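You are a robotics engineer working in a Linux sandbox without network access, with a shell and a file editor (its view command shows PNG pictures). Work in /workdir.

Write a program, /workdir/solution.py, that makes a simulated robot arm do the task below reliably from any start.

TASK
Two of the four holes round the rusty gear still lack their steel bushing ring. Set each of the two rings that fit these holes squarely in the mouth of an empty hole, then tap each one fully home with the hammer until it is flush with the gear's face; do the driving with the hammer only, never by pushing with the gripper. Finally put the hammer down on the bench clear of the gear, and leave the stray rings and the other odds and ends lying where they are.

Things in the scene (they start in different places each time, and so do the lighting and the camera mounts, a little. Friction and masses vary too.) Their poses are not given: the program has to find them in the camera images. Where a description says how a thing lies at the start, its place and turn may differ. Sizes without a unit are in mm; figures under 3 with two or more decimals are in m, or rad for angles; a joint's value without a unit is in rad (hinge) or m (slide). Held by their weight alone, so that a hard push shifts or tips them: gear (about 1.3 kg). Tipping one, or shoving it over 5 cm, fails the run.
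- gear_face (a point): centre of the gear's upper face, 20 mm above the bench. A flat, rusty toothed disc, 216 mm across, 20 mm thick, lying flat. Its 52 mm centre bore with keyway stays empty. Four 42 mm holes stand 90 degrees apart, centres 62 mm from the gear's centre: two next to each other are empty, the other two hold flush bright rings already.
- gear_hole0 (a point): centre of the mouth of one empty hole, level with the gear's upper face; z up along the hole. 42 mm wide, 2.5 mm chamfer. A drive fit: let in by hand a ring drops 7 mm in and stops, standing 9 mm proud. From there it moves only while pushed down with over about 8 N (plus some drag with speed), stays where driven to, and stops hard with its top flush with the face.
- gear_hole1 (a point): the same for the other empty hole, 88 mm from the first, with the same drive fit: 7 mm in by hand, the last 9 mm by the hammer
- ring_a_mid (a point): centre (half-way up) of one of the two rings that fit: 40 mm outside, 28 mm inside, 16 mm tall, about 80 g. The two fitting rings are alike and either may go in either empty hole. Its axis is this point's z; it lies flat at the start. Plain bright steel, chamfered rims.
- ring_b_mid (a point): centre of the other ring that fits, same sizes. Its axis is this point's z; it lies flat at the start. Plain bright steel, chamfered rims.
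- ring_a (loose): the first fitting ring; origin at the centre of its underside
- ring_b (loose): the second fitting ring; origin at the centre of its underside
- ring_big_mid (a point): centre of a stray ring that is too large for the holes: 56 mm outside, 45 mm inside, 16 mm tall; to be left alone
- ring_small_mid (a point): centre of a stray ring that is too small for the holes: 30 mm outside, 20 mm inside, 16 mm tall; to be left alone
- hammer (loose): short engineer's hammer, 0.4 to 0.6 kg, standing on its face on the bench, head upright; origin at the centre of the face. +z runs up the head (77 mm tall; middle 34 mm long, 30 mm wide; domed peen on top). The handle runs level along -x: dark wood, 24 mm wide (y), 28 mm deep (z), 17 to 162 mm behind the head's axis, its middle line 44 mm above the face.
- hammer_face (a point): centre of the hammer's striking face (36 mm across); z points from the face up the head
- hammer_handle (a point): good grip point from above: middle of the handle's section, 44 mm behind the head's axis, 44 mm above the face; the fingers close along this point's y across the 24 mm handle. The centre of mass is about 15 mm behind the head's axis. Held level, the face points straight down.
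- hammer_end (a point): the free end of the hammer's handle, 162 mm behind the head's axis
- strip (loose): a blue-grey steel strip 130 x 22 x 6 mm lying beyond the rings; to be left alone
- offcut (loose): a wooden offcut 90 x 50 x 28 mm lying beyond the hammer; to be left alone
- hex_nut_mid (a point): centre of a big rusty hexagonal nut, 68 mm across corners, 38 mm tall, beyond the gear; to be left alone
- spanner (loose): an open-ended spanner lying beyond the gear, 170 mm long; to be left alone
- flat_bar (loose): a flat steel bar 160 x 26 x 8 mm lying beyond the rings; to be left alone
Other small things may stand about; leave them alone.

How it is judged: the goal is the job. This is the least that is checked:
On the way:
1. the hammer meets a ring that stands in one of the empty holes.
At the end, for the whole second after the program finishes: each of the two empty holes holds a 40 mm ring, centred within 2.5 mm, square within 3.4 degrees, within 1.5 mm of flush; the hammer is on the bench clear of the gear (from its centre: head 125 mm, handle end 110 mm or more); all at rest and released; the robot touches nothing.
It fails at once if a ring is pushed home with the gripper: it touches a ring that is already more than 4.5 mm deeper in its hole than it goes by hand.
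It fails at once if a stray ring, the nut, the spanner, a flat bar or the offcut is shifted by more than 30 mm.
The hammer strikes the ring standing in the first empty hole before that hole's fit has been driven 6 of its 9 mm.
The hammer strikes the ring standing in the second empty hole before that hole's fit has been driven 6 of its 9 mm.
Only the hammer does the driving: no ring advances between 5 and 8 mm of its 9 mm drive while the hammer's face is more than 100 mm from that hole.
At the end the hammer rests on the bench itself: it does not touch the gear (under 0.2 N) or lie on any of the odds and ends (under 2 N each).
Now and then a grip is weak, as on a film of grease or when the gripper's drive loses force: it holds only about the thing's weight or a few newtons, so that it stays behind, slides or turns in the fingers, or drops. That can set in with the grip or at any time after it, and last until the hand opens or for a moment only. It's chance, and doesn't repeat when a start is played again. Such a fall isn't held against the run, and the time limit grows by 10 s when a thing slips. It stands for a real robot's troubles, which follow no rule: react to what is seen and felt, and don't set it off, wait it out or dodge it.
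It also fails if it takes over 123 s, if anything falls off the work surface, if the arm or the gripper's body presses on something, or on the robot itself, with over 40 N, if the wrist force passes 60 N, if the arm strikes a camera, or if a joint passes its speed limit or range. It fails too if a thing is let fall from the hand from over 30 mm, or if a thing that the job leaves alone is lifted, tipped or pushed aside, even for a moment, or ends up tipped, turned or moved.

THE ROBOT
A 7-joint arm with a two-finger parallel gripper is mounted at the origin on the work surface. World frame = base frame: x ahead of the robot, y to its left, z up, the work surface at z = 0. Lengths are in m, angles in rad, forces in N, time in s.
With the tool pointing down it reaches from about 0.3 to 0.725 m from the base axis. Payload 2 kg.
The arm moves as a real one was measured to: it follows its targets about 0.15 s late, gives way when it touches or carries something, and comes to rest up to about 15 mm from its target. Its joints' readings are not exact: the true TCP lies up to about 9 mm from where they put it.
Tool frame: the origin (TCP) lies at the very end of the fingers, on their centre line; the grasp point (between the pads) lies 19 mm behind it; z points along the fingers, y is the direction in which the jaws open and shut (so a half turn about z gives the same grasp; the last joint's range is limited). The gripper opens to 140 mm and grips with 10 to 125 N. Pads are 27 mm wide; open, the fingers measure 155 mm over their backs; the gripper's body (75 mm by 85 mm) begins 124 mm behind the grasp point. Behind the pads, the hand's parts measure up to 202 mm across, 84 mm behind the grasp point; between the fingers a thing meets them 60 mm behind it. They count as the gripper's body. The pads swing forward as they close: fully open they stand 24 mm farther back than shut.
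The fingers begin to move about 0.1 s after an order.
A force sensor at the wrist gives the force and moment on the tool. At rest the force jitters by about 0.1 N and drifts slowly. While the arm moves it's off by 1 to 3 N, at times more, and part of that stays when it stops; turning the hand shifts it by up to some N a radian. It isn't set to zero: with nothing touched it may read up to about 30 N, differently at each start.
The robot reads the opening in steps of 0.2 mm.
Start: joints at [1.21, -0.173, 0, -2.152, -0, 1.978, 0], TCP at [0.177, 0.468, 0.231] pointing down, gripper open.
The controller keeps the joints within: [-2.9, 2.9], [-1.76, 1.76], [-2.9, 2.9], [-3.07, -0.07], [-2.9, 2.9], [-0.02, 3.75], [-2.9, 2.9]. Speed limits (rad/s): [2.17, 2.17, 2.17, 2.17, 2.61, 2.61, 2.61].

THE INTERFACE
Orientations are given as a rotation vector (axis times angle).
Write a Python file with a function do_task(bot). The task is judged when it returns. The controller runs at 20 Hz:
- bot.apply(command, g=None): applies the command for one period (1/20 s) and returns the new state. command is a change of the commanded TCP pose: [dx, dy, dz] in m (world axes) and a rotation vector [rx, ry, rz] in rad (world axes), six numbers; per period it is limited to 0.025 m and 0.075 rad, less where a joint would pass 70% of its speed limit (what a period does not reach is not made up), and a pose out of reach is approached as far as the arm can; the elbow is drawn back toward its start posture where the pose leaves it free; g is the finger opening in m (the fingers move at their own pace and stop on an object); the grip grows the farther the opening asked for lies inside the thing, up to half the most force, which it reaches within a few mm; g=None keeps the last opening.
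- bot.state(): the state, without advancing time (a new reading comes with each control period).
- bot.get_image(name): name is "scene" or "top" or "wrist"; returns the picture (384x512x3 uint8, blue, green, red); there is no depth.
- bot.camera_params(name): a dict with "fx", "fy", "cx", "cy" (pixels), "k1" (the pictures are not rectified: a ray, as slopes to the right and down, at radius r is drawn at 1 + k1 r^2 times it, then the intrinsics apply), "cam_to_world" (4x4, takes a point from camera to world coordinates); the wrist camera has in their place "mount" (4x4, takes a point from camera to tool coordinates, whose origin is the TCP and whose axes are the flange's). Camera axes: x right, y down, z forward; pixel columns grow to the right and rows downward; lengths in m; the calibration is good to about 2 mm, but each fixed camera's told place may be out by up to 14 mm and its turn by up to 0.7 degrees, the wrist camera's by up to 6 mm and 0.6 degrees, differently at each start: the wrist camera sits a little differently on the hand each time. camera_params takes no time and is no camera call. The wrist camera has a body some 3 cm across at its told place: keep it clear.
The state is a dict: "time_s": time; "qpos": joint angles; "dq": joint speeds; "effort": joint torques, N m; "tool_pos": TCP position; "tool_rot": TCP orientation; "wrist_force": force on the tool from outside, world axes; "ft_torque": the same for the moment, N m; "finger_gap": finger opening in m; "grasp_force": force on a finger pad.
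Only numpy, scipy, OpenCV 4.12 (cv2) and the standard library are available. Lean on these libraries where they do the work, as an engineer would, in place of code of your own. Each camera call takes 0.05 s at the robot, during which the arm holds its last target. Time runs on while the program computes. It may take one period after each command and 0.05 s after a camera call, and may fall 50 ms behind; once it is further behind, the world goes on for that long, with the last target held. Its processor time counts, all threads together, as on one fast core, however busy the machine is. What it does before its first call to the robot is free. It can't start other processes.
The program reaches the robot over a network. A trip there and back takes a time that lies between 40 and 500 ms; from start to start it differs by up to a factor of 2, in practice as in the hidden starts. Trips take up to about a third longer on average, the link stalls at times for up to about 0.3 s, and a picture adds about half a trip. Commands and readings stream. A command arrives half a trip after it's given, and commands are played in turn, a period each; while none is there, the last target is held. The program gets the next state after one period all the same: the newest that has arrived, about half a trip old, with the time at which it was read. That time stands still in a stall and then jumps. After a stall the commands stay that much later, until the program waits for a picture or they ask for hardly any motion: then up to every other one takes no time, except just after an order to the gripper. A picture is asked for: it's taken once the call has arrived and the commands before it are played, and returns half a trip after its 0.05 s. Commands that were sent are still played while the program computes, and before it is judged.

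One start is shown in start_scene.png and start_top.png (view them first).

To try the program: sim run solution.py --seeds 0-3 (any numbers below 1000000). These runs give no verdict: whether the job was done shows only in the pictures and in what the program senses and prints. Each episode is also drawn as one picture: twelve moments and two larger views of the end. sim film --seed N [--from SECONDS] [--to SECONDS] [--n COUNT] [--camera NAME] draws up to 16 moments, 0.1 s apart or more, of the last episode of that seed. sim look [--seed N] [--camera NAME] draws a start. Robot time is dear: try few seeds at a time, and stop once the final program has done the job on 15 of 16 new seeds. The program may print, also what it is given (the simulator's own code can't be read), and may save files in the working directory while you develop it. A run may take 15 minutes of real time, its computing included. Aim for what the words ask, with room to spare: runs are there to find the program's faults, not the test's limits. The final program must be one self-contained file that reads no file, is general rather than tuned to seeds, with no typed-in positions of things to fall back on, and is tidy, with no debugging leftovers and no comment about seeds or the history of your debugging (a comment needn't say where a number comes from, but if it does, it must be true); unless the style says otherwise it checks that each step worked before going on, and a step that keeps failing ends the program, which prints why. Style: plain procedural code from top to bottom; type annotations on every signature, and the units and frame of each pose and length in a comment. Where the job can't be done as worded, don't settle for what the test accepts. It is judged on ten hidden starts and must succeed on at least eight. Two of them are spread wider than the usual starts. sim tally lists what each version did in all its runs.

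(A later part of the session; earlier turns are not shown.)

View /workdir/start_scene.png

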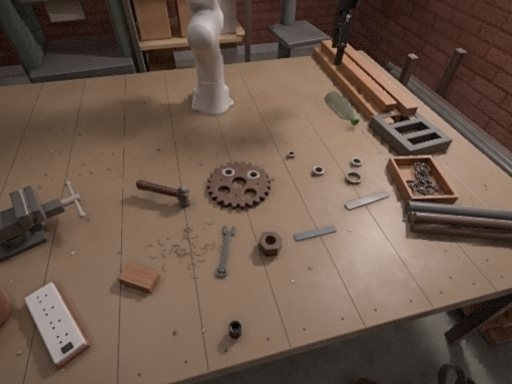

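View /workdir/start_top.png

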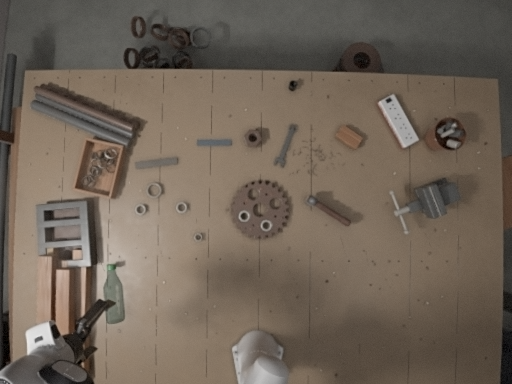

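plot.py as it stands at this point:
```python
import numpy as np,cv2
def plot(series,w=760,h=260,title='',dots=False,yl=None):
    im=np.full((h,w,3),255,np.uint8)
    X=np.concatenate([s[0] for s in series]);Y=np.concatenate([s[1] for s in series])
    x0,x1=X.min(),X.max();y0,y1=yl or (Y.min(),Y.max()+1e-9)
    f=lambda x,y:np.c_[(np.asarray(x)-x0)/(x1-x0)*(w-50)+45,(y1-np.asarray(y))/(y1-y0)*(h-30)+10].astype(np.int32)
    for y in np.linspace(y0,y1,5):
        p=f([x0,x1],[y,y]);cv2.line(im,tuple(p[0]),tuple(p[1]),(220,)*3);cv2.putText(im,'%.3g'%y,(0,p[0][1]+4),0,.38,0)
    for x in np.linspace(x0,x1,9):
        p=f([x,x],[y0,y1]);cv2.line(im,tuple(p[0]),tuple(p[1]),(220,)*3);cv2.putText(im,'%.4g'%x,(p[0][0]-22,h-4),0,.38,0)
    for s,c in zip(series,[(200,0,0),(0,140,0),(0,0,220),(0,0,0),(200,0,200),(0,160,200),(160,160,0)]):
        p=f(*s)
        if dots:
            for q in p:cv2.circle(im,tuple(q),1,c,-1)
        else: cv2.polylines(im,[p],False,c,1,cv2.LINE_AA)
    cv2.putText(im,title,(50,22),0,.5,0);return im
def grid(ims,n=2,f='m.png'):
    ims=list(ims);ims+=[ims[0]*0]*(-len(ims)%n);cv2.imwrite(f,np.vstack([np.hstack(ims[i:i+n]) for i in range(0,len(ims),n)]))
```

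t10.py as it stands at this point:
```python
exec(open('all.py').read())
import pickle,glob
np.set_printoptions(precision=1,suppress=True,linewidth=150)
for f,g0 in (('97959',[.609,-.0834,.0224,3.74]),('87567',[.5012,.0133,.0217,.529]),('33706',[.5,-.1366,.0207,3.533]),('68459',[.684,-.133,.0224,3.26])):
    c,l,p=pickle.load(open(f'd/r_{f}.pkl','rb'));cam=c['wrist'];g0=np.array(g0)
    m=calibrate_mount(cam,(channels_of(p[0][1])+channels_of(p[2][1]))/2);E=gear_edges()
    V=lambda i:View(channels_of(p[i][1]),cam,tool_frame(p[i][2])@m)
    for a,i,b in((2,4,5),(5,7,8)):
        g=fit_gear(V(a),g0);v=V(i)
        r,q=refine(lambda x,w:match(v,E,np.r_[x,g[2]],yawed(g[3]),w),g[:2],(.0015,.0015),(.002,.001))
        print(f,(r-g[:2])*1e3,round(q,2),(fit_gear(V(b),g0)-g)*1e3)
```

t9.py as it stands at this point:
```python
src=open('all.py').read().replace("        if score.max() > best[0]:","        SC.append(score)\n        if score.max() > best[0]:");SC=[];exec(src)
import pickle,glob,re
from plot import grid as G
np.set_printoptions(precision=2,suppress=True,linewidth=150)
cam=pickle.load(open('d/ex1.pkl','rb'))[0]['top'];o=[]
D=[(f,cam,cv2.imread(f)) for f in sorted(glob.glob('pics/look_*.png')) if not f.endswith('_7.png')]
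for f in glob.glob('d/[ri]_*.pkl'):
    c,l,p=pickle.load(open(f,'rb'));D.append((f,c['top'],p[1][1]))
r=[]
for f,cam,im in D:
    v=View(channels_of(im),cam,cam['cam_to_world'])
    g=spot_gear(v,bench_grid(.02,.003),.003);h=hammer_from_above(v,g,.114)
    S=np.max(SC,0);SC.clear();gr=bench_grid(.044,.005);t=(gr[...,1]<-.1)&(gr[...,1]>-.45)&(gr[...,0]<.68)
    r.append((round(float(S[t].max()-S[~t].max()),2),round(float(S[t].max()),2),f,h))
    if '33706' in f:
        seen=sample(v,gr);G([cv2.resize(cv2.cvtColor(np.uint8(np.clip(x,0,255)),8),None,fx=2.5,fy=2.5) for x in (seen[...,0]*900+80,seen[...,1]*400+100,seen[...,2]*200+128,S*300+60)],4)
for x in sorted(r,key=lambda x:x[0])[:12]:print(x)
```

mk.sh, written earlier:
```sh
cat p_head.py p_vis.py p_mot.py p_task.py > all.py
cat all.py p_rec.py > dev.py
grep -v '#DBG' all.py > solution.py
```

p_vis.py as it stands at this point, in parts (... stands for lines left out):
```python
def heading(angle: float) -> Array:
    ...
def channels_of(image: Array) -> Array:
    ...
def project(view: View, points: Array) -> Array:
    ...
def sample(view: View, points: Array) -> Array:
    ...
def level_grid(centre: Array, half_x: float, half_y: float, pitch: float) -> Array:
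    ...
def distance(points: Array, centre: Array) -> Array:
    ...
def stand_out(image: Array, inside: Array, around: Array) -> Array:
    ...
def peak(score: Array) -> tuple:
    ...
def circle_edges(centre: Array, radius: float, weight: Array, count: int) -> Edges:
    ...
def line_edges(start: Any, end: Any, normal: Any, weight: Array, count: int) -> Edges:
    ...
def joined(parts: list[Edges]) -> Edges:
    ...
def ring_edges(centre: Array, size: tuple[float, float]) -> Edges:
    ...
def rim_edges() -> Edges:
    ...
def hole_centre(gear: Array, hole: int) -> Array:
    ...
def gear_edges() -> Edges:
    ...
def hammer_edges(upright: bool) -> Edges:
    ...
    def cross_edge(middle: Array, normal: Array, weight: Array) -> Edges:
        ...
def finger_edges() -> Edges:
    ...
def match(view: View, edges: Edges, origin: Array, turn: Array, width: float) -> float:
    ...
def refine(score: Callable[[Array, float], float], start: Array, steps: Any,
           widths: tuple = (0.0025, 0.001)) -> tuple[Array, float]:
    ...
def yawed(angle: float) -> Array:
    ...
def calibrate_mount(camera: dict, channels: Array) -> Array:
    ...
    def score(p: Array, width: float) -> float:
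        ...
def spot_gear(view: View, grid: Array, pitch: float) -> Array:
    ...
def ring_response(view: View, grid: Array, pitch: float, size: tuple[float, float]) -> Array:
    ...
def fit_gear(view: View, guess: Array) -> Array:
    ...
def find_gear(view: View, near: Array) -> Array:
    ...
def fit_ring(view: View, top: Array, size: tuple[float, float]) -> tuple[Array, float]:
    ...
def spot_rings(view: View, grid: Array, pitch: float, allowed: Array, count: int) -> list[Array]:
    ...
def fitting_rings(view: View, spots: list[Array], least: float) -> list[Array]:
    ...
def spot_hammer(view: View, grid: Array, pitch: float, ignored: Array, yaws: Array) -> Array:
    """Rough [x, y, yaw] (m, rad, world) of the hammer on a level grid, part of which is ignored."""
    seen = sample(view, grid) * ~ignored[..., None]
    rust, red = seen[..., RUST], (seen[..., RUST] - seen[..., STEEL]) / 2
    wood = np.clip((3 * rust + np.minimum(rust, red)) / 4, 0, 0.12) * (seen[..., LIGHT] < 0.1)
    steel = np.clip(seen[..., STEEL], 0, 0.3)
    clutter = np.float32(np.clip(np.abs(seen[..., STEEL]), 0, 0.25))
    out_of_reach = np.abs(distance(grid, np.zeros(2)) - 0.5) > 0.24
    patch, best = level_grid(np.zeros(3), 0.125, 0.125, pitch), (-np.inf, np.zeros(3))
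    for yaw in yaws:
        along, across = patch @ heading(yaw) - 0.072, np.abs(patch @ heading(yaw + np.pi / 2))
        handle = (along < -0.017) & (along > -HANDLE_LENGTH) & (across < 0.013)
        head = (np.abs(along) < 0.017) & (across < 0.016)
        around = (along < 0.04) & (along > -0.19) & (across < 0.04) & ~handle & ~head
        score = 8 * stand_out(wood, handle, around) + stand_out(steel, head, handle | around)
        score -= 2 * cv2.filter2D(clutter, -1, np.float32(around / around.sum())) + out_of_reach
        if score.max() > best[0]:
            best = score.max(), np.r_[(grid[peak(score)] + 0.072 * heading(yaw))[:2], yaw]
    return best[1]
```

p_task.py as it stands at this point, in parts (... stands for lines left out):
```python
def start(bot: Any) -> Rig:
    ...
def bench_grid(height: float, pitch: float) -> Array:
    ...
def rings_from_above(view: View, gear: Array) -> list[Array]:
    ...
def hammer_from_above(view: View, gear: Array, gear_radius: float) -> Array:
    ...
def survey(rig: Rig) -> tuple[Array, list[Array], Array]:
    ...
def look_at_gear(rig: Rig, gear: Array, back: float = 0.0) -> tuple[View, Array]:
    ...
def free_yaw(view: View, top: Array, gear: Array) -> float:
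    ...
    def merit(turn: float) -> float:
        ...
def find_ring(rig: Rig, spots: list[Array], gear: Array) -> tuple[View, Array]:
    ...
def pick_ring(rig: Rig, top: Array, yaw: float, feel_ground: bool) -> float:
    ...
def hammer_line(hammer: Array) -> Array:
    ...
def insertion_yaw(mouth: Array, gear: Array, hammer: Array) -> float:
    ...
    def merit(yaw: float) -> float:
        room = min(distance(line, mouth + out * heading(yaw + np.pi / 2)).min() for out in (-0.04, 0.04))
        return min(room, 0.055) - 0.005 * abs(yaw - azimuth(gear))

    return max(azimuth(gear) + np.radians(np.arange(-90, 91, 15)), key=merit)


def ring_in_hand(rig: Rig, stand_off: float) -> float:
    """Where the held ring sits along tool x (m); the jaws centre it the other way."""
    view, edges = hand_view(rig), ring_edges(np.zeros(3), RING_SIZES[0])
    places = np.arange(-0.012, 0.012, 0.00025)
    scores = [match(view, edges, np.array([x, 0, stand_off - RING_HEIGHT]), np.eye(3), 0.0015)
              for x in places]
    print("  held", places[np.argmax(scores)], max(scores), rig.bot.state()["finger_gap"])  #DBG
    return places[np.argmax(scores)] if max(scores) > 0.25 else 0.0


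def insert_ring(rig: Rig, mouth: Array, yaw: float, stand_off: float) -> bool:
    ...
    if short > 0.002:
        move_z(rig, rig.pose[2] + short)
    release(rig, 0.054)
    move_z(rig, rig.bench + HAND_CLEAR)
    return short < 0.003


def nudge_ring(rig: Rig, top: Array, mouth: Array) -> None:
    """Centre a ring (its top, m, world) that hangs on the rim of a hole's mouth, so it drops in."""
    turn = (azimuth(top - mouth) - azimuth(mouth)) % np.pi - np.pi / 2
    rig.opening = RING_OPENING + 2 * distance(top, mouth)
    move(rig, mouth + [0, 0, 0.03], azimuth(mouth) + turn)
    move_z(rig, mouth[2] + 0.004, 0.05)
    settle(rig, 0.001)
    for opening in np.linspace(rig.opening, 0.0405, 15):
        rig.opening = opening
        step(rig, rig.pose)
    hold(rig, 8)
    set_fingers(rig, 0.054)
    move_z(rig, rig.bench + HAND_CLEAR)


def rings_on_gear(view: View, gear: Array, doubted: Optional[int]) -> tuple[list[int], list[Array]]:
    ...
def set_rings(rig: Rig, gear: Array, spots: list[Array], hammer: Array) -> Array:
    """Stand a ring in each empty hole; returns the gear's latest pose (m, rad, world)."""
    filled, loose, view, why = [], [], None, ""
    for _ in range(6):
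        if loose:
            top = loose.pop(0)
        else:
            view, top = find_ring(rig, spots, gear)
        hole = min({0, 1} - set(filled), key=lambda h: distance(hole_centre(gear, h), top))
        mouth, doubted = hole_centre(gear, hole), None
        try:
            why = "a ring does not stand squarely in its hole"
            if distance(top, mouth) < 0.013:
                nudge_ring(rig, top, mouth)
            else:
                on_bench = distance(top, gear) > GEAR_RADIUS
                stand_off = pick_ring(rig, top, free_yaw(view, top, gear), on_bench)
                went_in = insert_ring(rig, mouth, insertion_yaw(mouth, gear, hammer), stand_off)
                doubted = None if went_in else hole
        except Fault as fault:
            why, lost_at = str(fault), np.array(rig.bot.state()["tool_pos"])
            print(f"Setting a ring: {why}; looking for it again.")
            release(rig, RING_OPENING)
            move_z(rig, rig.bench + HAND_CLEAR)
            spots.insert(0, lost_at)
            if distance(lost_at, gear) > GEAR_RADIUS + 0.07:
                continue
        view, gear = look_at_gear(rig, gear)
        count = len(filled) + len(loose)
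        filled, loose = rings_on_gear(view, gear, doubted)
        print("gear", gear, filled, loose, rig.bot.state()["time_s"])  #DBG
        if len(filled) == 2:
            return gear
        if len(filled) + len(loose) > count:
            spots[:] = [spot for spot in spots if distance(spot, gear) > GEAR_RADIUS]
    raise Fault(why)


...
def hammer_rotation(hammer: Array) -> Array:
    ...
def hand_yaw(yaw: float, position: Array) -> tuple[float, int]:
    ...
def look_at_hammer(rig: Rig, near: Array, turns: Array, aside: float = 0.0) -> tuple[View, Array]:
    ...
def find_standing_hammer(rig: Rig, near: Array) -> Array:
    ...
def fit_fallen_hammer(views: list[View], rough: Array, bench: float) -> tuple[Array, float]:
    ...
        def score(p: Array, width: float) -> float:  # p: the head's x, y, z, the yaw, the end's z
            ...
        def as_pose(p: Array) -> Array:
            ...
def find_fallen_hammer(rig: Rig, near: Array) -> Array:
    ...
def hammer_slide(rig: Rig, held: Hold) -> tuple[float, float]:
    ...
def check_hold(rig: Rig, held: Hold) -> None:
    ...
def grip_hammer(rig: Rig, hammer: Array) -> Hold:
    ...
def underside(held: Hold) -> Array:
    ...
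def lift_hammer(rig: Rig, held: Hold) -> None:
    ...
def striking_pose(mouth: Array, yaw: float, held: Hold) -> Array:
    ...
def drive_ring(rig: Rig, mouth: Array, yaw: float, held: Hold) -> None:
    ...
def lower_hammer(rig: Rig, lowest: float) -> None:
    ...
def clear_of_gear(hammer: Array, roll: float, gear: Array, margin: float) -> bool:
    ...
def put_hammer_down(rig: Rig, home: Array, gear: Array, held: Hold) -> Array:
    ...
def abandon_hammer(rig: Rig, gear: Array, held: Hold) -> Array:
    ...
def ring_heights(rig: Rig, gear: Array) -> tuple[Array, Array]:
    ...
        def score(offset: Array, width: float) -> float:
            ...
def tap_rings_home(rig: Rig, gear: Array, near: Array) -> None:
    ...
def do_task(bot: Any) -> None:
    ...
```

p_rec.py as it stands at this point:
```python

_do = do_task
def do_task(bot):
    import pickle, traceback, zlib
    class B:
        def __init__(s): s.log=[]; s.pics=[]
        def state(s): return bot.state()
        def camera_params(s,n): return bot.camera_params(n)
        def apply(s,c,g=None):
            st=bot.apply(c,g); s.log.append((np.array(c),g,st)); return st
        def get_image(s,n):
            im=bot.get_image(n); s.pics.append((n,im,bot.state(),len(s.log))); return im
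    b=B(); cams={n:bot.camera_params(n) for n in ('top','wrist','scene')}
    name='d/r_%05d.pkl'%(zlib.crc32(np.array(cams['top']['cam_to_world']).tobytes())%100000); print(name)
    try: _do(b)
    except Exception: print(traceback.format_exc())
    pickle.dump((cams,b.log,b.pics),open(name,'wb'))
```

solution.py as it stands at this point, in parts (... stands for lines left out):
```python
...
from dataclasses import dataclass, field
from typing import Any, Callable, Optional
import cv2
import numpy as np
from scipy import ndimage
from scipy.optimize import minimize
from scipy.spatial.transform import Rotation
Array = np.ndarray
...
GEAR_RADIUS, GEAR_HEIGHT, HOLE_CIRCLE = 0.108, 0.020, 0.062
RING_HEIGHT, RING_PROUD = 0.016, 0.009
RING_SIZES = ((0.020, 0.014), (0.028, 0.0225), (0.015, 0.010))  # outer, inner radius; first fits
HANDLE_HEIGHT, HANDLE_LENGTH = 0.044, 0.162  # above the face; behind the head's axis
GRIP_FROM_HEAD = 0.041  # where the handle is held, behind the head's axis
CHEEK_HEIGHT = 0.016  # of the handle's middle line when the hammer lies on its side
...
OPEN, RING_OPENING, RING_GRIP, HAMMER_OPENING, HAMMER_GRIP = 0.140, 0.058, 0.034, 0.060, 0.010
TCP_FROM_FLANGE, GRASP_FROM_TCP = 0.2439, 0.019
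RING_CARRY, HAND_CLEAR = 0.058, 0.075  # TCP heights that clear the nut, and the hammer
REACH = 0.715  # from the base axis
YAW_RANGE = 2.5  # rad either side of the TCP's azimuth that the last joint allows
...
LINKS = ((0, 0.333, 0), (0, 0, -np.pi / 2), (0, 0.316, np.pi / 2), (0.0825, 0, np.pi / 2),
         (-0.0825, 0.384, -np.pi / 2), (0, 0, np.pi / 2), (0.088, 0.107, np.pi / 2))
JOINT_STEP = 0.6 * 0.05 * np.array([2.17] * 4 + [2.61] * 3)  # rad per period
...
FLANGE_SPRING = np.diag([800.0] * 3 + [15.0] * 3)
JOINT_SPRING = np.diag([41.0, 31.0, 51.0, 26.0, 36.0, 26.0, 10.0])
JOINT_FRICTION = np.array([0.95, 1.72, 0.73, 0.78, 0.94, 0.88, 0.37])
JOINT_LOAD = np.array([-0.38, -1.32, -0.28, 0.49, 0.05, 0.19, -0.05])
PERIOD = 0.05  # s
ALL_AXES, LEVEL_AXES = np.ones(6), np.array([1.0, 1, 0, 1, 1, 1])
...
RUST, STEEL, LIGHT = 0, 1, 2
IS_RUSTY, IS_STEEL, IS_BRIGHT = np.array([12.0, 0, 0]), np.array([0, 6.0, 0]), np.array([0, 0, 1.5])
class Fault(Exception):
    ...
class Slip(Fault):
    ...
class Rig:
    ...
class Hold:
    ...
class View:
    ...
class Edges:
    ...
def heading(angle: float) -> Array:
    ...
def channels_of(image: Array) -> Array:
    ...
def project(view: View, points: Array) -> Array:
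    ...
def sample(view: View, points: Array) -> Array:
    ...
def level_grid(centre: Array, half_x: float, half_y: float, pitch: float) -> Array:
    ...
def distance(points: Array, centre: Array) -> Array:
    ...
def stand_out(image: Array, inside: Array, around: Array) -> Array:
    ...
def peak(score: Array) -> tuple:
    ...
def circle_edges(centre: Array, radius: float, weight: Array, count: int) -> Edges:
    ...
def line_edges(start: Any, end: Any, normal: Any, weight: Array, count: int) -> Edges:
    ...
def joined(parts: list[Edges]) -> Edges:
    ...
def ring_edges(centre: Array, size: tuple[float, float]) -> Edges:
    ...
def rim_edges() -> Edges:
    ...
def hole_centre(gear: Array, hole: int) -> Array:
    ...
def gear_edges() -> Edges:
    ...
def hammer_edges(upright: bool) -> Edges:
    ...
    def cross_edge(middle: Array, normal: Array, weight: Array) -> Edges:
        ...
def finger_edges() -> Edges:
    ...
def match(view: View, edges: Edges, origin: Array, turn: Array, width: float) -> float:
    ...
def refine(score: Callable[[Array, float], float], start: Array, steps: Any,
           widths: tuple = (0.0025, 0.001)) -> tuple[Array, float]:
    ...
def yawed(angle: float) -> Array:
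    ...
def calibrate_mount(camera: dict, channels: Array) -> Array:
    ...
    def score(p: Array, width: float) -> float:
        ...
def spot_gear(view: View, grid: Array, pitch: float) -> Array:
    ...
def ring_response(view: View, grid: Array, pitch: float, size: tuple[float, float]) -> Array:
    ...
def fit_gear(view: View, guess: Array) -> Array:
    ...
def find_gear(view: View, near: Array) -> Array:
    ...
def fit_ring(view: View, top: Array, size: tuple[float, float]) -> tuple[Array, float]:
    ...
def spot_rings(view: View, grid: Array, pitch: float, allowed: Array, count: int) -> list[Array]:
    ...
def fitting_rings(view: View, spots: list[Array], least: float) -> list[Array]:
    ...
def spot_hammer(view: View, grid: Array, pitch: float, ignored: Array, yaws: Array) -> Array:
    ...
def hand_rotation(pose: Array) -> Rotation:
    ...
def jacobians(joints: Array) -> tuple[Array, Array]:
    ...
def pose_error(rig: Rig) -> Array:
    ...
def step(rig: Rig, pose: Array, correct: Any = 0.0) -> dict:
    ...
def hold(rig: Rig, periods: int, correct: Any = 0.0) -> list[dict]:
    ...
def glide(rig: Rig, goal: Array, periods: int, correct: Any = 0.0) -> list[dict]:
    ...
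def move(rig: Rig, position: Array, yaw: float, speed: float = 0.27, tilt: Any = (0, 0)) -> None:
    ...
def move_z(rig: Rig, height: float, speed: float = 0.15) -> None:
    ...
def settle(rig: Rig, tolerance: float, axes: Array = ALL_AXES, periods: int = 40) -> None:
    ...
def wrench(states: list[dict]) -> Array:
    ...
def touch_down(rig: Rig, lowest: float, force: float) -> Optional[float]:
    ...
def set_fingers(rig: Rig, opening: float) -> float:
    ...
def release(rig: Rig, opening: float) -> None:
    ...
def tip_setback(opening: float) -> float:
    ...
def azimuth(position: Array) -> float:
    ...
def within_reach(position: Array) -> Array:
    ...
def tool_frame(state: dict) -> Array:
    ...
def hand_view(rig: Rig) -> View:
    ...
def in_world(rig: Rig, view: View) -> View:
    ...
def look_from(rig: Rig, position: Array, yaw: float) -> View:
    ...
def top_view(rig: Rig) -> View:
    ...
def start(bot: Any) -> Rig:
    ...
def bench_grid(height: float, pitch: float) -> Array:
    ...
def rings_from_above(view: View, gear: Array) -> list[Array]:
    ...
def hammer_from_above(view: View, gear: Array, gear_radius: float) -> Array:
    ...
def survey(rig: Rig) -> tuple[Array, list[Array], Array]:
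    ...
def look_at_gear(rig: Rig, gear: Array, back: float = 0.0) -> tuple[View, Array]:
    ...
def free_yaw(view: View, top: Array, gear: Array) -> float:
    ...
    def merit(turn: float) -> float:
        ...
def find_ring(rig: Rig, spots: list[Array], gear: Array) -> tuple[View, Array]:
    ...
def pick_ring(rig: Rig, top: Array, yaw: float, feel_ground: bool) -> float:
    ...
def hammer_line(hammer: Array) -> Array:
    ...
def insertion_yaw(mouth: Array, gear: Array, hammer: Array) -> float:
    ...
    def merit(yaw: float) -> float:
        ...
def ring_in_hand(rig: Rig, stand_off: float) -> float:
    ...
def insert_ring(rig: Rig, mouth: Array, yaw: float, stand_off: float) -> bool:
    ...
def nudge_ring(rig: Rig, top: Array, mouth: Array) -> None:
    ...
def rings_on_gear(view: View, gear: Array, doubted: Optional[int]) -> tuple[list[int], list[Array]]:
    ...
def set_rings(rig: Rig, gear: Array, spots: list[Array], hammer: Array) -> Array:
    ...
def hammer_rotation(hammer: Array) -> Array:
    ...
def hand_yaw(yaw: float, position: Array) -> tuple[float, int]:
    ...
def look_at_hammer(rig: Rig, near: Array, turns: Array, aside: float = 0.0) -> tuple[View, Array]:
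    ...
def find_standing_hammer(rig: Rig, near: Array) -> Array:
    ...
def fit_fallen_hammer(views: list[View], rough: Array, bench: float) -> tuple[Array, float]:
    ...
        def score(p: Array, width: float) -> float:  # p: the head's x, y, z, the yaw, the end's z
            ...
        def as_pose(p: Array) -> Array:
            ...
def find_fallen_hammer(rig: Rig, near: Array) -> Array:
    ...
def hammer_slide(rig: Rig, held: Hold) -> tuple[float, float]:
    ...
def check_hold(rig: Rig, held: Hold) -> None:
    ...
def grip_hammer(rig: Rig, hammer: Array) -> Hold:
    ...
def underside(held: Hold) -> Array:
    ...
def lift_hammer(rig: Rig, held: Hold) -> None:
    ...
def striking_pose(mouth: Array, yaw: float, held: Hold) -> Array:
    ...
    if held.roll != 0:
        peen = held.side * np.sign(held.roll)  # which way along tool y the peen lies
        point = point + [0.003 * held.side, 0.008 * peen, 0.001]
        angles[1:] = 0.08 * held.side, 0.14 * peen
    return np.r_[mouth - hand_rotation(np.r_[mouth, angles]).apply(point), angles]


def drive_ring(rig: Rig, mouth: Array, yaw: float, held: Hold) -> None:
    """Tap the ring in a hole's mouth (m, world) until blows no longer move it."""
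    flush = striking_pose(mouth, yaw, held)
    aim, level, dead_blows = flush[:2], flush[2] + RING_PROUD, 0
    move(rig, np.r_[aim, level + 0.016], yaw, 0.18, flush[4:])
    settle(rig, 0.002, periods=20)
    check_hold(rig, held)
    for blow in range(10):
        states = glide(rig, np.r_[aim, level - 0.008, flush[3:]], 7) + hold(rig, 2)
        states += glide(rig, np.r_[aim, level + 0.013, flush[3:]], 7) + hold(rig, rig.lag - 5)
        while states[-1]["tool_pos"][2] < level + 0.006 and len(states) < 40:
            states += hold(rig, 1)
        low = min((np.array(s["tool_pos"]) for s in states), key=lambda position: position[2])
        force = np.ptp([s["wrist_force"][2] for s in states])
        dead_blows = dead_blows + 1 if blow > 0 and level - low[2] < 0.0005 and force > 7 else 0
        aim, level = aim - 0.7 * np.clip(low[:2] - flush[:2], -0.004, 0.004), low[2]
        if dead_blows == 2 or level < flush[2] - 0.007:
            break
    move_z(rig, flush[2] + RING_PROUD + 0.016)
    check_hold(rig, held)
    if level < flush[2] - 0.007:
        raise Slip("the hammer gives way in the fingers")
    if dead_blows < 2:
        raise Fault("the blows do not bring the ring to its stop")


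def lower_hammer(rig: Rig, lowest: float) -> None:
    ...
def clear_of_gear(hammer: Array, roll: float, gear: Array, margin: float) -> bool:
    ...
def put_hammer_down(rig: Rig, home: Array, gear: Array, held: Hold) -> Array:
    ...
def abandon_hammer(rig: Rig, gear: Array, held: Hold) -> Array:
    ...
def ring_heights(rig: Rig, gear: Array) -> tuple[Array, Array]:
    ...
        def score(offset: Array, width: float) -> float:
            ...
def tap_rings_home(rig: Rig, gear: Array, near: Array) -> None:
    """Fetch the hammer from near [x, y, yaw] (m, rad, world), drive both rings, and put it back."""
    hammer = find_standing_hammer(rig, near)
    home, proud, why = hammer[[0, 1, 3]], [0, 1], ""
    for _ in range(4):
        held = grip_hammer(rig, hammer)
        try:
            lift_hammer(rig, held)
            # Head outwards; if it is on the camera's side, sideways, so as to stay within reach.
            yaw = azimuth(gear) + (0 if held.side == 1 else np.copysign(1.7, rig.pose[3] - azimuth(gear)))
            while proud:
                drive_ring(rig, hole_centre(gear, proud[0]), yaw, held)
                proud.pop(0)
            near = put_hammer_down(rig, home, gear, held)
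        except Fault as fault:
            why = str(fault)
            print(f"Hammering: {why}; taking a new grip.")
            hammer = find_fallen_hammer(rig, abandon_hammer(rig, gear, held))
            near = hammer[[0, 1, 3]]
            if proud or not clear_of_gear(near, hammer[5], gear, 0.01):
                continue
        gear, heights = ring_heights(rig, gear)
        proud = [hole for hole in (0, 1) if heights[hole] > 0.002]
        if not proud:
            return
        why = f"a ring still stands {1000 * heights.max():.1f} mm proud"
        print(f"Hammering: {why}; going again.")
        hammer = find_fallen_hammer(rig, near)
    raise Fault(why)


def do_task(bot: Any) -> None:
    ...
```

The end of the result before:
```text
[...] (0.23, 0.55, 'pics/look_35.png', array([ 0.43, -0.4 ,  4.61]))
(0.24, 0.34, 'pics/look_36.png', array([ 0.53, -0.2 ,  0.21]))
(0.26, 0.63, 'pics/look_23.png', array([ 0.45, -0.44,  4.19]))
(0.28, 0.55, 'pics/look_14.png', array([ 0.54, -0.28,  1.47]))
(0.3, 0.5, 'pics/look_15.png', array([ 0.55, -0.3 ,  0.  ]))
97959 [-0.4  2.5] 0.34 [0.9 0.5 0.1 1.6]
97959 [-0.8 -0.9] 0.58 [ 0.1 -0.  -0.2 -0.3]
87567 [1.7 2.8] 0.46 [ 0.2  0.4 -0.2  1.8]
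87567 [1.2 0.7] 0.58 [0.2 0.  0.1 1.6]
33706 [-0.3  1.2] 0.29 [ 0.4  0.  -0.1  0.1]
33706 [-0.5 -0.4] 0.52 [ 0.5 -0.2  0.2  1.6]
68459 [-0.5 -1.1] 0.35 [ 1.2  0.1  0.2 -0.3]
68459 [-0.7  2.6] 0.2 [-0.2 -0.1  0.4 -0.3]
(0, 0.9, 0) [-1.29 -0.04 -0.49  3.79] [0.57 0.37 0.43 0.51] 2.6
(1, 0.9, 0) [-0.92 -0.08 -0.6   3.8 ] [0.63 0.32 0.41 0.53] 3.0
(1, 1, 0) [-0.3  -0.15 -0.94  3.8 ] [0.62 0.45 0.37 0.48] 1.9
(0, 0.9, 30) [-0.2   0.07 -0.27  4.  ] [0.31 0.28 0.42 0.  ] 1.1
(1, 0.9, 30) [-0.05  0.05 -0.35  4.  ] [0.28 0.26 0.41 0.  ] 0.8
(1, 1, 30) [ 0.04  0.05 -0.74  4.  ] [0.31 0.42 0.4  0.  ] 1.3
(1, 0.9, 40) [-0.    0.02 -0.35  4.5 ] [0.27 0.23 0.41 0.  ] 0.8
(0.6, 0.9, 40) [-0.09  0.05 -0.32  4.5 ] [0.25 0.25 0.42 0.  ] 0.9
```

```bash
cd /workdir; cat >> t10.py <<'E'
from plot import grid
o=[]
for f,g0,a,i in (('97959',[.609,-.0834,.0224,3.74],5,4),('97959',[.609,-.0834,.0224,3.74],5,7),('87567',[.5012,.0133,.0217,.529],5,4),('33706',[.5,-.1366,.0207,3.533],5,4)):
    c,l,p=pickle.load(open(f'd/r_{f}.pkl','rb'));cam=c['wrist'];g0=np.array(g0)
    m=calibrate_mount(cam,(channels_of(p[0][1])+channels_of(p[2][1]))/2)
    g=fit_gear(V(a),g0);im=cv2.resize(p[i][1],None,fx=2.6,fy=2.6,interpolation=cv2.INTER_CUBIC)
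    for q in project(V(i),E.points@yawed(g[3]).T+g[:3]):cv2.circle(im,((q+.5)*2.6).astype(int),1,(0,255,0),-1)
    o.append(im[130:780,400:1180]);print(p[i][2]['qpos']*100,p[a][2]['qpos']*100,p[i][2]['dq']*1e3)
    k=p[i][3];print(np.array([np.r_[x[2]['time_s'],x[2]['tool_pos']*1e3] for x in l[k-3:k+9:2]]),p[i][2]['time_s'],p[i][2]['tool_pos']*1e3)
grid(o)
E
python t10.py | tail -n +9
```

View /workdir/m.png

```text
[   2.8   27.6  -24.2 -214.1    9.5  240.6  -14. ] [ -13.3   32.5   -0.4 -194.4    0.5  226.9   -0.4] [-27.1   1.5  27.1   1.4  -2.8   7.6   2.4]
[[  17.1  556.  -118.6   54.7]
 [  17.2  555.4 -117.6   48.4]
 [  17.8  556.5 -118.9   34.5]
 [  17.9  556.5 -118.9   34.5]
 [  18.   556.5 -118.9   34.5]
 [  18.1  556.5 -118.8   34.5]] 17.6667 [ 556.4 -118.9   34.5]
[  -8.8   50.3  -13.2 -177.7    7.3  227.3  -11.8] [ -13.3   32.5   -0.4 -194.4    0.5  226.9   -0.4] [-22.9  -1.4  21.9  -0.9   0.2   1.   -1.7]
[[  35.8  643.2 -138.    57.4]
 [  35.9  642.4 -137.2   53.7]
 [  36.5  643.1 -136.3   34.1]
 [  36.6  643.1 -136.3   34.1]
 [  36.7  643.2 -136.1   34.1]
 [  36.8  643.2 -136.    34.1]] 36.3917 [ 643.1 -136.2   34.2]
[  26.1    3.6  -12.1 -247.6    0.9  251.1    9.7] [   9.4    3.1   -7.  -236.     0.4  238.9   -0.2] [-12.7   1.4  15.2  -0.8  -1.7   3.3  -0.7]
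[[ 14.2 468.8  65.6  53.6]
 [ 14.3 468.1  66.1  45.9]
 [ 14.8 469.6  66.2  33.1]
 [ 14.9 469.6  66.2  33.1]
 [ 15.  469.6  66.3  33.1]
 [ 15.1 469.6  66.3  33.1]] 14.7333 [469.5  66.3  33.1]
[ -12.4    2.7  -22.2 -249.     0.9  251.6   -8.9] [ -26.8    7.9    0.3 -230.2    0.4  238.    -0.2] [-37.4   0.2  34.4   1.9   0.7   2.9  -1.1]
[[  16.6  441.8 -158.8   54.4]
 [  16.7  441.4 -157.8   48. ]
 [  17.3  442.  -159.9   32.6]
 [  17.4  442.  -160.    32.6]
 [  17.5  442.  -159.9   32.6]
 [  17.6  442.  -159.9   32.6]] 17.1833 [ 442.  -159.9   32.6]
```

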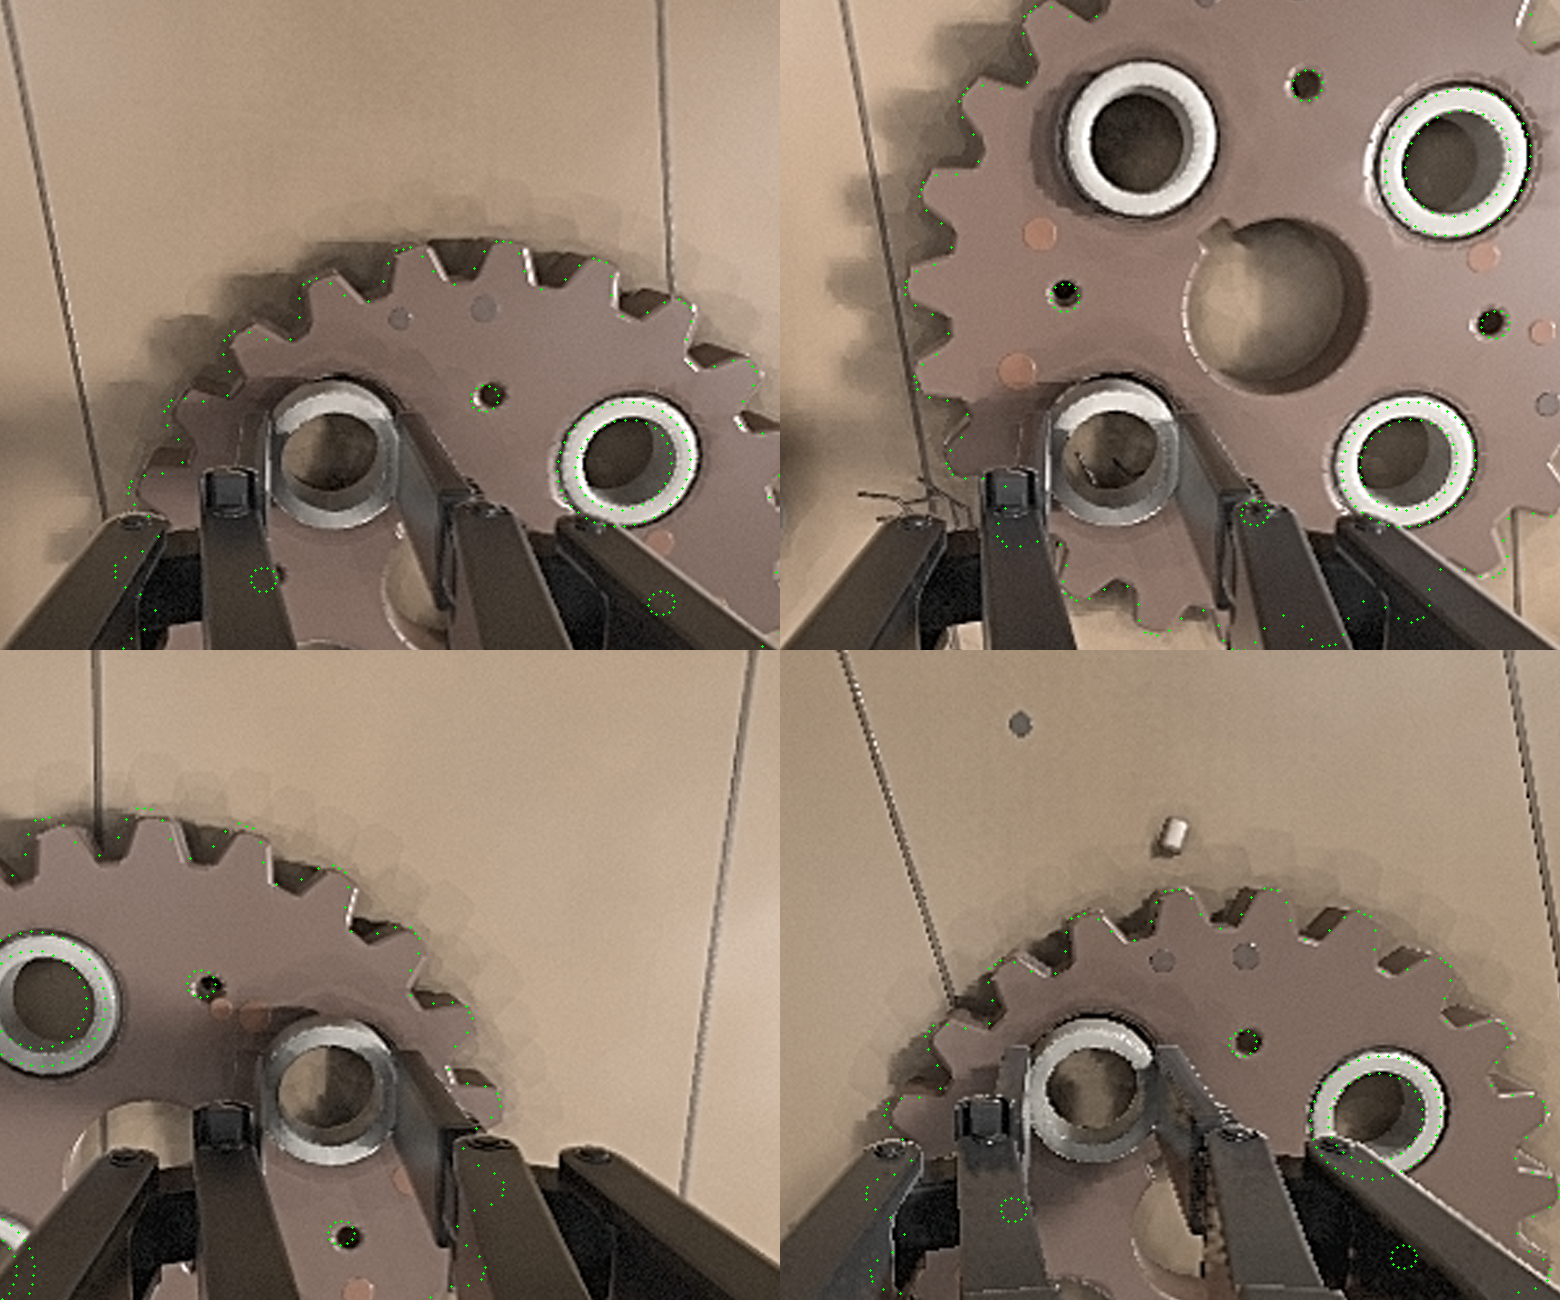

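```bash
cd /workdir; python - <<'E'
s=open('p_vis.py').read()
s=s.replace(" * (seen[..., LIGHT] < 0.1)","")
s=s.replace("    clutter = np.float32(np.clip(np.abs(seen[..., STEEL]), 0, 0.25))\n","""    clutter = np.abs(seen[..., STEEL] - cv2.blur(seen[..., STEEL], (15, 15)))
    clutter += 2 * np.abs(rust - np.minimum(cv2.medianBlur(rust, 5), 0).clip(0))
""")
open('p_vis_try.py','w').write(s)
s=open('p_vis.py').read()
s=s.replace(" * (seen[..., LIGHT] < 0.1)","")
s=s.replace("    clutter = np.float32(np.clip(np.abs(seen[..., STEEL]), 0, 0.25))\n","    clutter = np.float32(np.abs(seen[..., STEEL]) + 2 * np.abs(rust))\n")
s=s.replace("across < 0.04) & ~handle & ~head","across < 0.05) & ~handle & ~head").replace("(along < 0.04) & (along > -0.19)","(along < 0.045) & (along > -0.19)")
open('p_vis.py','w').write(s)
s=open('p_task.py').read()
a=s.index('def ring_in_hand');b=s.index('def nudge_ring')
s=s[:a]+'''def ring_in_hand(view: View, stand_off: float) -> float:
    """Where the held ring sits along tool x (m); the jaws centre it the other way."""
    edges, places = ring_edges(np.zeros(3), RING_SIZES[0]), np.arange(-0.012, 0.012, 0.00025)
    scores = [match(view, edges, np.array([x, 0, stand_off - RING_HEIGHT]), np.eye(3), 0.0015)
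              for x in places]
    print("  held", places[np.argmax(scores)].round(4), round(max(scores), 2))  #DBG
    return places[np.argmax(scores)] if max(scores) > 0.25 else 0.0


def gear_shift(view: View, gear: Array, mouth: Array, yaw: float) -> Array:
    """How far (m, world) the gear shows from its known pose, past a ring held over a hole's mouth."""
    edges, turn = gear_edges(), yawed(gear[3])
    from_mouth = edges.points @ turn.T + gear[:3] - mouth
    free = (from_mouth @ heading(yaw) < 0.015) & (np.linalg.norm(from_mouth, axis=1) > 0.038)
    edges = Edges(edges.points[free], edges.normals[free], edges.weights[free])
    shift, quality = refine(lambda p, w: match(view, edges, gear[:3] + [*p, 0], turn, w),
                            np.zeros(2), (0.002, 0.002), (0.0025, 0.001))
    print("  shift", shift, round(quality, 2))  #DBG
    return np.r_[shift, 0] if quality > 0.35 and np.linalg.norm(shift) < 0.005 else np.zeros(3)


def creep(rig: Rig, position: Array, periods: int) -> None:
    """Step over to a position (m, world) and sink to it evenly, which keeps the joints sliding."""
    wait = rig.lag if distance(position, rig.pose) > 0 else 0
    for period, height in enumerate(np.linspace(rig.pose[2], position[2], periods + 1)[1:]):
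        step(rig, np.r_[position[:2], height, rig.pose[3:]], LEVEL_AXES * (period >= wait))


def insert_ring(rig: Rig, gear: Array, mouth: Array, yaw: float, stand_off: float) -> bool:
    """Lower the held ring into a hole's mouth (m, world) and let it drop the last bit to its seat.

    Returns whether it went down freely.
    """
    level = mouth + [0, 0, stand_off]  # TCP when the ring's underside is level with the face
    move(rig, np.r_[mouth[:2], rig.bench + RING_CARRY], yaw)
    move_z(rig, level[2] + 0.013, 0.08)
    hold(rig, 4)
    creep(rig, level + [0, 0, 0.008], 18)
    hold(rig, 3)
    view = hand_view(rig)
    level += gear_shift(in_world(rig, view), gear, mouth, yaw) - ring_in_hand(view, stand_off) * heading(yaw)
    creep(rig, level + [0, 0, 0.002], rig.lag + 18)
    print("  over", pose_error(rig)[:3], rig.bot.state()["time_s"])  #DBG
    creep(rig, level - [0, 0, 0.005], 12)
    hold(rig, rig.lag)
    short = -pose_error(rig)[2]
    print("  in", pose_error(rig)[:3])  #DBG
    release(rig, 0.054)
    move_z(rig, rig.bench + HAND_CLEAR)
    return short < 0.0035


'''+s[b:]
s=s.replace("insert_ring(rig, mouth, insertion_yaw","insert_ring(rig, gear, mouth, insertion_yaw")
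open('p_task.py','w').write(s)
E
rm p_vis_try.py; sh mk.sh; python t9.py
```

```text
(0.15, 0.24, 'pics/look_21.png', array([ 0.48, -0.41,  5.03]))
(0.16, 0.67, 'd/r_87567.pkl', array([ 0.43, -0.35,  1.47]))
(0.21, 0.45, 'pics/look_25.png', array([ 0.48, -0.31,  1.88]))
(0.23, 0.64, 'pics/look_3.png', array([ 0.45, -0.32,  1.47]))
(0.27, 0.51, 'pics/look_14.png', array([ 0.54, -0.28,  1.47]))
(0.27, 0.44, 'pics/look_15.png', array([ 0.55, -0.3 ,  0.  ]))
(0.27, 0.29, 'pics/look_36.png', array([ 0.53, -0.2 ,  0.21]))
(0.33, 0.42, 'pics/look_27.png', array([ 0.62, -0.27,  1.05]))
(0.33, 0.46, 'pics/look_6.png', array([ 0.53, -0.31,  0.21]))
(0.34, 0.44, 'pics/look_18.png', array([ 0.54, -0.26,  0.63]))
(0.35, 0.6, 'pics/look_34.png', array([ 0.54, -0.32,  3.56]))
(0.35, 0.52, 'pics/look_35.png', array([ 0.43, -0.4 ,  4.61]))
```

```bash
cd /workdir; cat > mkinj.py <<'E'
import sys
def make(name,plan):
    rec=open('p_rec.py').read().replace("st=bot.apply(c,g);","g=inject(g,bot); st=bot.apply(c,g);").replace("d/r_","d/j_")
    open(name,'w').write(open('all.py').read()+'''
PLAN=%r
ST=dict(arm=None,on=None,n={})
def inject(g,bot):
    if ST['arm'] is not None:
        ST['arm'][0]-=1
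        if ST['arm'][0]<0: ST['on']=list(ST['arm'][1:]);ST['arm']=None;print('INJECT',bot.state()['time_s'],bot.state()['tool_pos'])
    if ST['on']:
        ST['on'][1]-=1
        if g>ST['on'][0] or ST['on'][1]<0: ST['on']=None
        else: return ST['on'][0]
    return g
def patch(fn):
    f=globals()[fn]
    def w(*a):
        k=ST['n'][fn]=ST['n'].get(fn,0)+1
        p=PLAN.get((fn,k))
        if p and fn=='gear_shift': return f(*a)+np.array(p)
        if p: ST['arm']=list(p)
        return f(*a)
    globals()[fn]=w
for fn in {k[0] for k in PLAN}: patch(fn)
'''%plan+rec)
make('injA.py',{('drive_ring',1):(14,.0243,999)})
make('injB.py',{('insert_ring',1):(14,.042,8),('insert_ring',3):(30,.042,8)})
make('injC.py',{('gear_shift',1):(.005,.004,0),('drive_ring',1):(95,.0243,999)})
E
python mkinj.py; sim run injA.py --seeds 4; sim run injB.py --seeds 6; sim run injC.py --seeds 40
```

```text
seed 4: ran (94.96 s, 0.88 s of it while the program computed)
  peaks (forces smoothed over 0.04 s; joint_speed as a share of its limit): {'wrist_N': 14.39, 'joint_speed': 0.54}
  printed:
    d/j_17244.pkl
    survey 0.2722 [0.6342 0.0101 0.023  3.6673] [-0.0685  0.0151 -0.2266] [ 0.0142 -0.0079  0.    ] [array([0.659 , 0.1963, 0.016 ]), array([0.4964, 0.1302, 0.016 ])] [ 0.5882 -0.2715  0.8378]
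      ring [0.6754 0.1884 0.019 ] 0.2720396055080863 ground 0.0009503447247688028 gap 0.035739 standoff 0.007291487978788123 47.13881332136225
      shift [-0.0015  0.0009] 0.52
      held -0.0022 0.61
      over [ 0.0003 -0.0001 -0.0023] 18.6083
      in [ 0.0001 -0.0002 -0.0002]
      seat 0 [-0.0002  0.    ] 0.9755151130611713
      seat 1 [ 0.0003 -0.0025] 0.05056913156472745
    gear [0.6346 0.0095 0.0222 3.667 ] [0] [] 22.6583
      ring [0.5109 0.1212 0.019 ] 0.23295004958886018 ground -0.00022700707717109372 gap 0.035739 standoff 0.007132211102557205 45.83953748469412
      shift [-0.0014 -0.0012] 0.59
      held -0.0025 0.64
      over [ 0.0001 -0.0008 -0.002 ] 36.0083
      in [ 0.0006 -0.0004  0.0003]
      seat 0 [-0.0001  0.0002] 0.9719232285322184
      seat 1 [ 0.0004 -0.0004] 0.8733263049411559
    gear [0.6351 0.0095 0.0221 3.667 ] [0, 1] [] 40.225
    hammer [ 0.5998 -0.2881  0.8482] 0.7959718654518584 43.3083
    grip 0.021945000000000003 61.131752729415894 [ 0.0409  0.0001 -0.0195  1.    ] 1 46.5583
      inhand 0.0025 0.67
      inhand 0.0025 0.64
    INJECT 49.1833 [ 0.5734 -0.3033  0.0725]
    Hammering: the grip fell to 0 N; taking a new grip.
    abandon 0.024244 0.0 [ 0.5956 -0.1133  0.0985  1.    ]
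    down 0.03447892862928431 0.02752335086676614 53.275
      fallen [ 0.5581 -0.1472  0.0198  0.568   0.0034  0.    ] 0.5874525342303084
      fallen [ 0.56   -0.1462  0.0228  0.5656  0.0116  1.5708] 0.6501140420807265
      fallen [ 0.5596 -0.1459  0.0233  0.5691  0.005  -1.5708] 0.7479717489202624
    grip 0.02508 61.16513369284803 [ 0.0413 -0.0006 -0.0116  1.    ] 1 61.85
      inhand 0.0035 0.6
      inhand 0.0035 0.58
      inhand 0.0035 0.55
    over [ 0.      0.0004 -0.0005 -0.0007 -0.0007  0.0011] 66.5
      tap [-0.0026 -0.0006  0.0059] 8 0.4
      tap [-0.0016 -0.0004  0.0031] 18 0.7
      tap [-0.0006 -0.0002  0.0023] 22 0.6
      tap [ 0.0006 -0.0001  0.0021] 19 1.8
      tap [ 0.0005 -0.0001  0.0018] 26 2.8
      inhand 0.0035 0.61
      inhand 0.0035 0.54
    over [-0.0002 -0.0009  0.     -0.0055  0.0012  0.0058] 76.025
      tap [-0.0025  0.0017  0.006 ] 8 0.9
      tap [-0.0013  0.0006  0.0026] 13 1.3
      tap [-0.0011  0.0001  0.0019] 26 3.1
      tap [ 0.0002 -0.0004  0.0019] 19 2.0
      tap [ 0.0006 -0.0004  0.002 ] 15 1.4
      inhand 0.0035 0.52
    down 0.013486333599871426 -0.004539084597224957 86.5917
    final 0 [ 0.0011  0.0011 -0.0029] 0.9434256600875195 93.425
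    final 1 [ 0.0015 -0.0003 -0.0011] 0.622682761959241 93.425
    Both rings are flush and the hammer is put down.
seed 4 drawn, picture: /workdir/pics/film_13_4.png
1 run
seed 6: ran (64.41 s, 0.82 s of it while the program computed)
  peaks (forces smoothed over 0.04 s; joint_speed as a share of its limit): {'wrist_N': 10.98, 'joint_speed': 0.32}
  printed:
    d/j_85969.pkl
    survey 0.2833333333333334 [ 0.6652 -0.038   0.021   5.5067] [-0.0704  0.0165 -0.2168] [ 0.0062 -0.002   0.    ] [array([0.4284, 0.3999, 0.016 ]), array([0.5105, 0.2772, 0.016 ]), array([0.1864, 0.5725, 0.016 ]), array([0.1637, 0.5953, 0.016 ]), array([0.1567, 0.6357, 0.016 ]), array([0.2436, 0.656 , 0.016 ])] [ 0.5454 -0.325   0.2094]
      ring [0.4418 0.4037 0.017 ] 0.7403829596209188 ground 0.0021772297129732977 gap 0.035739 standoff 0.007260554644556664 46.370213257177966
    INJECT 15.525 [0.4535 0.3866 0.058 ]
    Setting a ring: the grip fell to 0 N; looking for it again.
      ring [0.5294 0.2749 0.017 ] 0.4788702998516269 ground 0.0021989264483974896 gap 0.036157 standoff 0.007320948769648606 60.674396132935726
      shift [0.0015 0.001 ] 0.7
      held -0.0032 0.4
      over [ 0.0002 -0.0004 -0.0012] 31.0333
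      in [-0.0009  0.0005 -0.0007]
      seat 0 [ 0.0067 -0.0104] 0.1567525027414968
      seat 1 [0.0043 0.0044] 0.5374814678248646
    gear [ 0.6663 -0.0378  0.0209  5.5066] [] [array([0.7109, 0.009 , 0.0369])] 35.0917
      seat 0 [ 0.0073 -0.0107] 0.14577312537778
      seat 1 [0.0043 0.0038] 0.546140138392246
    gear [ 0.6663 -0.0377  0.0209  5.5081] [] [array([0.7107, 0.0085, 0.0369])] 42.1667
      seat 0 [ 0.0074 -0.0108] 0.1495702492187422
      seat 1 [-0.004  -0.0001] 0.3287447343760831
    gear [ 0.6663 -0.0377  0.0208  5.5079] [] [array([0.7116, 0.0102, 0.0368])] 49.6333
      seat 0 [ 0.0072 -0.0106] 0.14530304506503114
      seat 1 [0.0043 0.0043] 0.5458547797426209
    gear [ 0.6663 -0.0377  0.021   5.5056] [] [array([0.7111, 0.0089, 0.037 ])] 56.3
      seat 0 [ 0.0073 -0.0107] 0.14308009008247705
      seat 1 [0.004  0.0042] 0.5437651707935264
    gear [ 0.6663 -0.0377  0.021   5.5059] [] [array([0.711 , 0.0087, 0.037 ])] 62.9667
    Giving up: a ring does not stand squarely in its hole.
seed 6 drawn, picture: /workdir/pics/film_14_6.png
1 run
seed 40: ran (119.92 s, 1.14 s of it while the program computed)
  peaks (forces smoothed over 0.04 s; joint_speed as a share of its limit): {'wrist_N': 29.73, 'joint_speed': 0.39}
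  printed:
    d/j_33706.pkl
    survey 0.27220000000000005 [ 0.4998 -0.1366  0.0208  3.531 ] [-0.0708  0.0105 -0.2259] [0.0208 0.0014 0.    ] [array([0.5174, 0.1802, 0.016 ]), array([0.3124, 0.3324, 0.016 ])] [ 0.4668 -0.3485  3.9794]
      ring [0.5406 0.1893 0.0168] 0.3367746168163659 ground 0.00224235593605214 gap 0.035739 standoff 0.007262892949030427 46.7975438364374
      shift [-0.001   0.0014] 0.61
      held -0.0022 0.58
      over [ 0.0002  0.0002 -0.0026] 19.7167
      in [-0.0007  0.0002 -0.0063]
      seat 0 [-0.0009  0.0008] 0.9823137155384242
      seat 1 [ 0.0018 -0.0118] 0.15394643921206058
    gear [ 0.5003 -0.1366  0.0209  3.5332] [] [array([ 0.4415, -0.158 ,  0.0369])] 23.9083
      seat 0 [0.0001 0.0003] 0.982246104641479
      seat 1 [ 0.0017 -0.0118] 0.15444872524633055
    gear [ 0.5002 -0.1367  0.021   3.5322] [0] [] 31.4833
      ring [0.3325 0.3474 0.0168] 0.8072647196201681 ground 0.0017190643058751683 gap 0.035739 standoff 0.00716402951781955 46.988635732705006
      shift [-0.0015 -0.0009] 0.62
      held -0.0025 0.57
      over [ 0.0003 -0.0003 -0.0024] 47.3167
      in [ 0.0011 -0.0009 -0.0003]
      seat 0 [0.     0.0001] 0.9856859665343407
      seat 1 [ 0.0003 -0.0004] 0.852668974705494
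    gear [ 0.5007 -0.1367  0.0208  3.533 ] [0, 1] [] 51.3583
    hammer [ 0.4926 -0.3504  4.0398] 0.8353581158254697 55.5833
    grip 0.022154 61.05768030971376 [ 0.0412 -0.0007 -0.0198  1.    ] 1 58.8917
      inhand -0.0025 0.81
    Hammering: the grip fell to 28 N; taking a new grip.
    abandon 0.021109000000000003 67.58534073829651 [ 0.4939 -0.3498  0.0744  1.    ]
    down 0.037704947883844 0.025050852613053506 61.9583
      fallen [ 0.4907 -0.3507  0.043  -2.2708  0.0147  0.    ] 0.8279384279241164
      fallen [ 0.4897 -0.3524  0.0512 -2.2518  0.0028  1.5708] 0.5911380891567402
      fallen [ 0.4899 -0.3521  0.0517 -2.2521 -0.0039 -1.5708] 0.5921349124211281
    grip 0.022154 61.17907404899597 [ 0.0402 -0.0001 -0.0195  1.    ] 1 70.5167
      inhand -0.003 0.79
      inhand -0.003 0.79
      inhand -0.0035 0.73
    over [ 0.0003  0.0004 -0.0011  0.0022 -0.0002  0.0036] 76.2917
      tap [-0.0013  0.0003  0.0024] 8 1.1
    INJECT 77.6917 [ 0.4067 -0.1504  0.0715]
    Hammering: the grip fell to 1 N; taking a new grip.
    abandon 0.024244 0.15824585189324114 [ 0.448 -0.162  0.084  1.   ]
    down None 0.04533772754168809 79.9833
      fallen [ 0.4383 -0.161   0.0677 -0.2661 -0.0148  0.    ] 0.8293954007831783
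      fallen [ 0.451  -0.1622  0.0488 -0.3343 -0.2958  1.5708] 0.3578878550352797
      fallen [ 0.444  -0.1623  0.0653 -0.2715 -0.0524 -1.5708] 0.5060625165058945
    grip 0.022154 61.93905472755432 [ 0.0416  0.0014 -0.0201  1.    ] 1 88.425
      inhand -0.0005 0.79
      inhand -0.0005 0.74
      inhand -0.001 0.78
    over [ 0.001   0.001  -0.0003  0.0006 -0.002  -0.0016] 91.675
      tap [-0.0033 -0.      0.0009] 7 0.9
      tap [-0.0019 -0.0006 -0.0002] 17 1.6
      tap [-0.0002 -0.0007 -0.0004] 27 2.8
      tap [ 0.0033 -0.001  -0.0002] 13 1.4
      inhand -0.0005 0.77
      inhand -0.001 0.72
    over [-0.0008  0.0008 -0.0006  0.0013 -0.0001  0.0009] 99.2083
      tap [-0.0023  0.0004  0.0041] 7 0.8
      tap [-0.002   0.0003  0.0002] 24 2.8
      tap [-0.0011 -0.     -0.0004] 51 6.8
      tap [ 0.0026 -0.0014  0.0001] 12 1.2
      tap [ 0.0012 -0.0008  0.0003] 12 1.1
      inhand -0.001 0.7
    down 0.02625097192367913 0.01273710475017516 110.6333
    final 0 [ 0.0006  0.0003 -0.0003] 0.9313114800992679 118.3833
    final 1 [ 0.0005 -0.0002  0.0007] 0.6685313112464876 118.3833
    Both rings are flush and the hammer is put down.
seed 40 drawn, picture: /workdir/pics/film_15_40.png
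1 run
```

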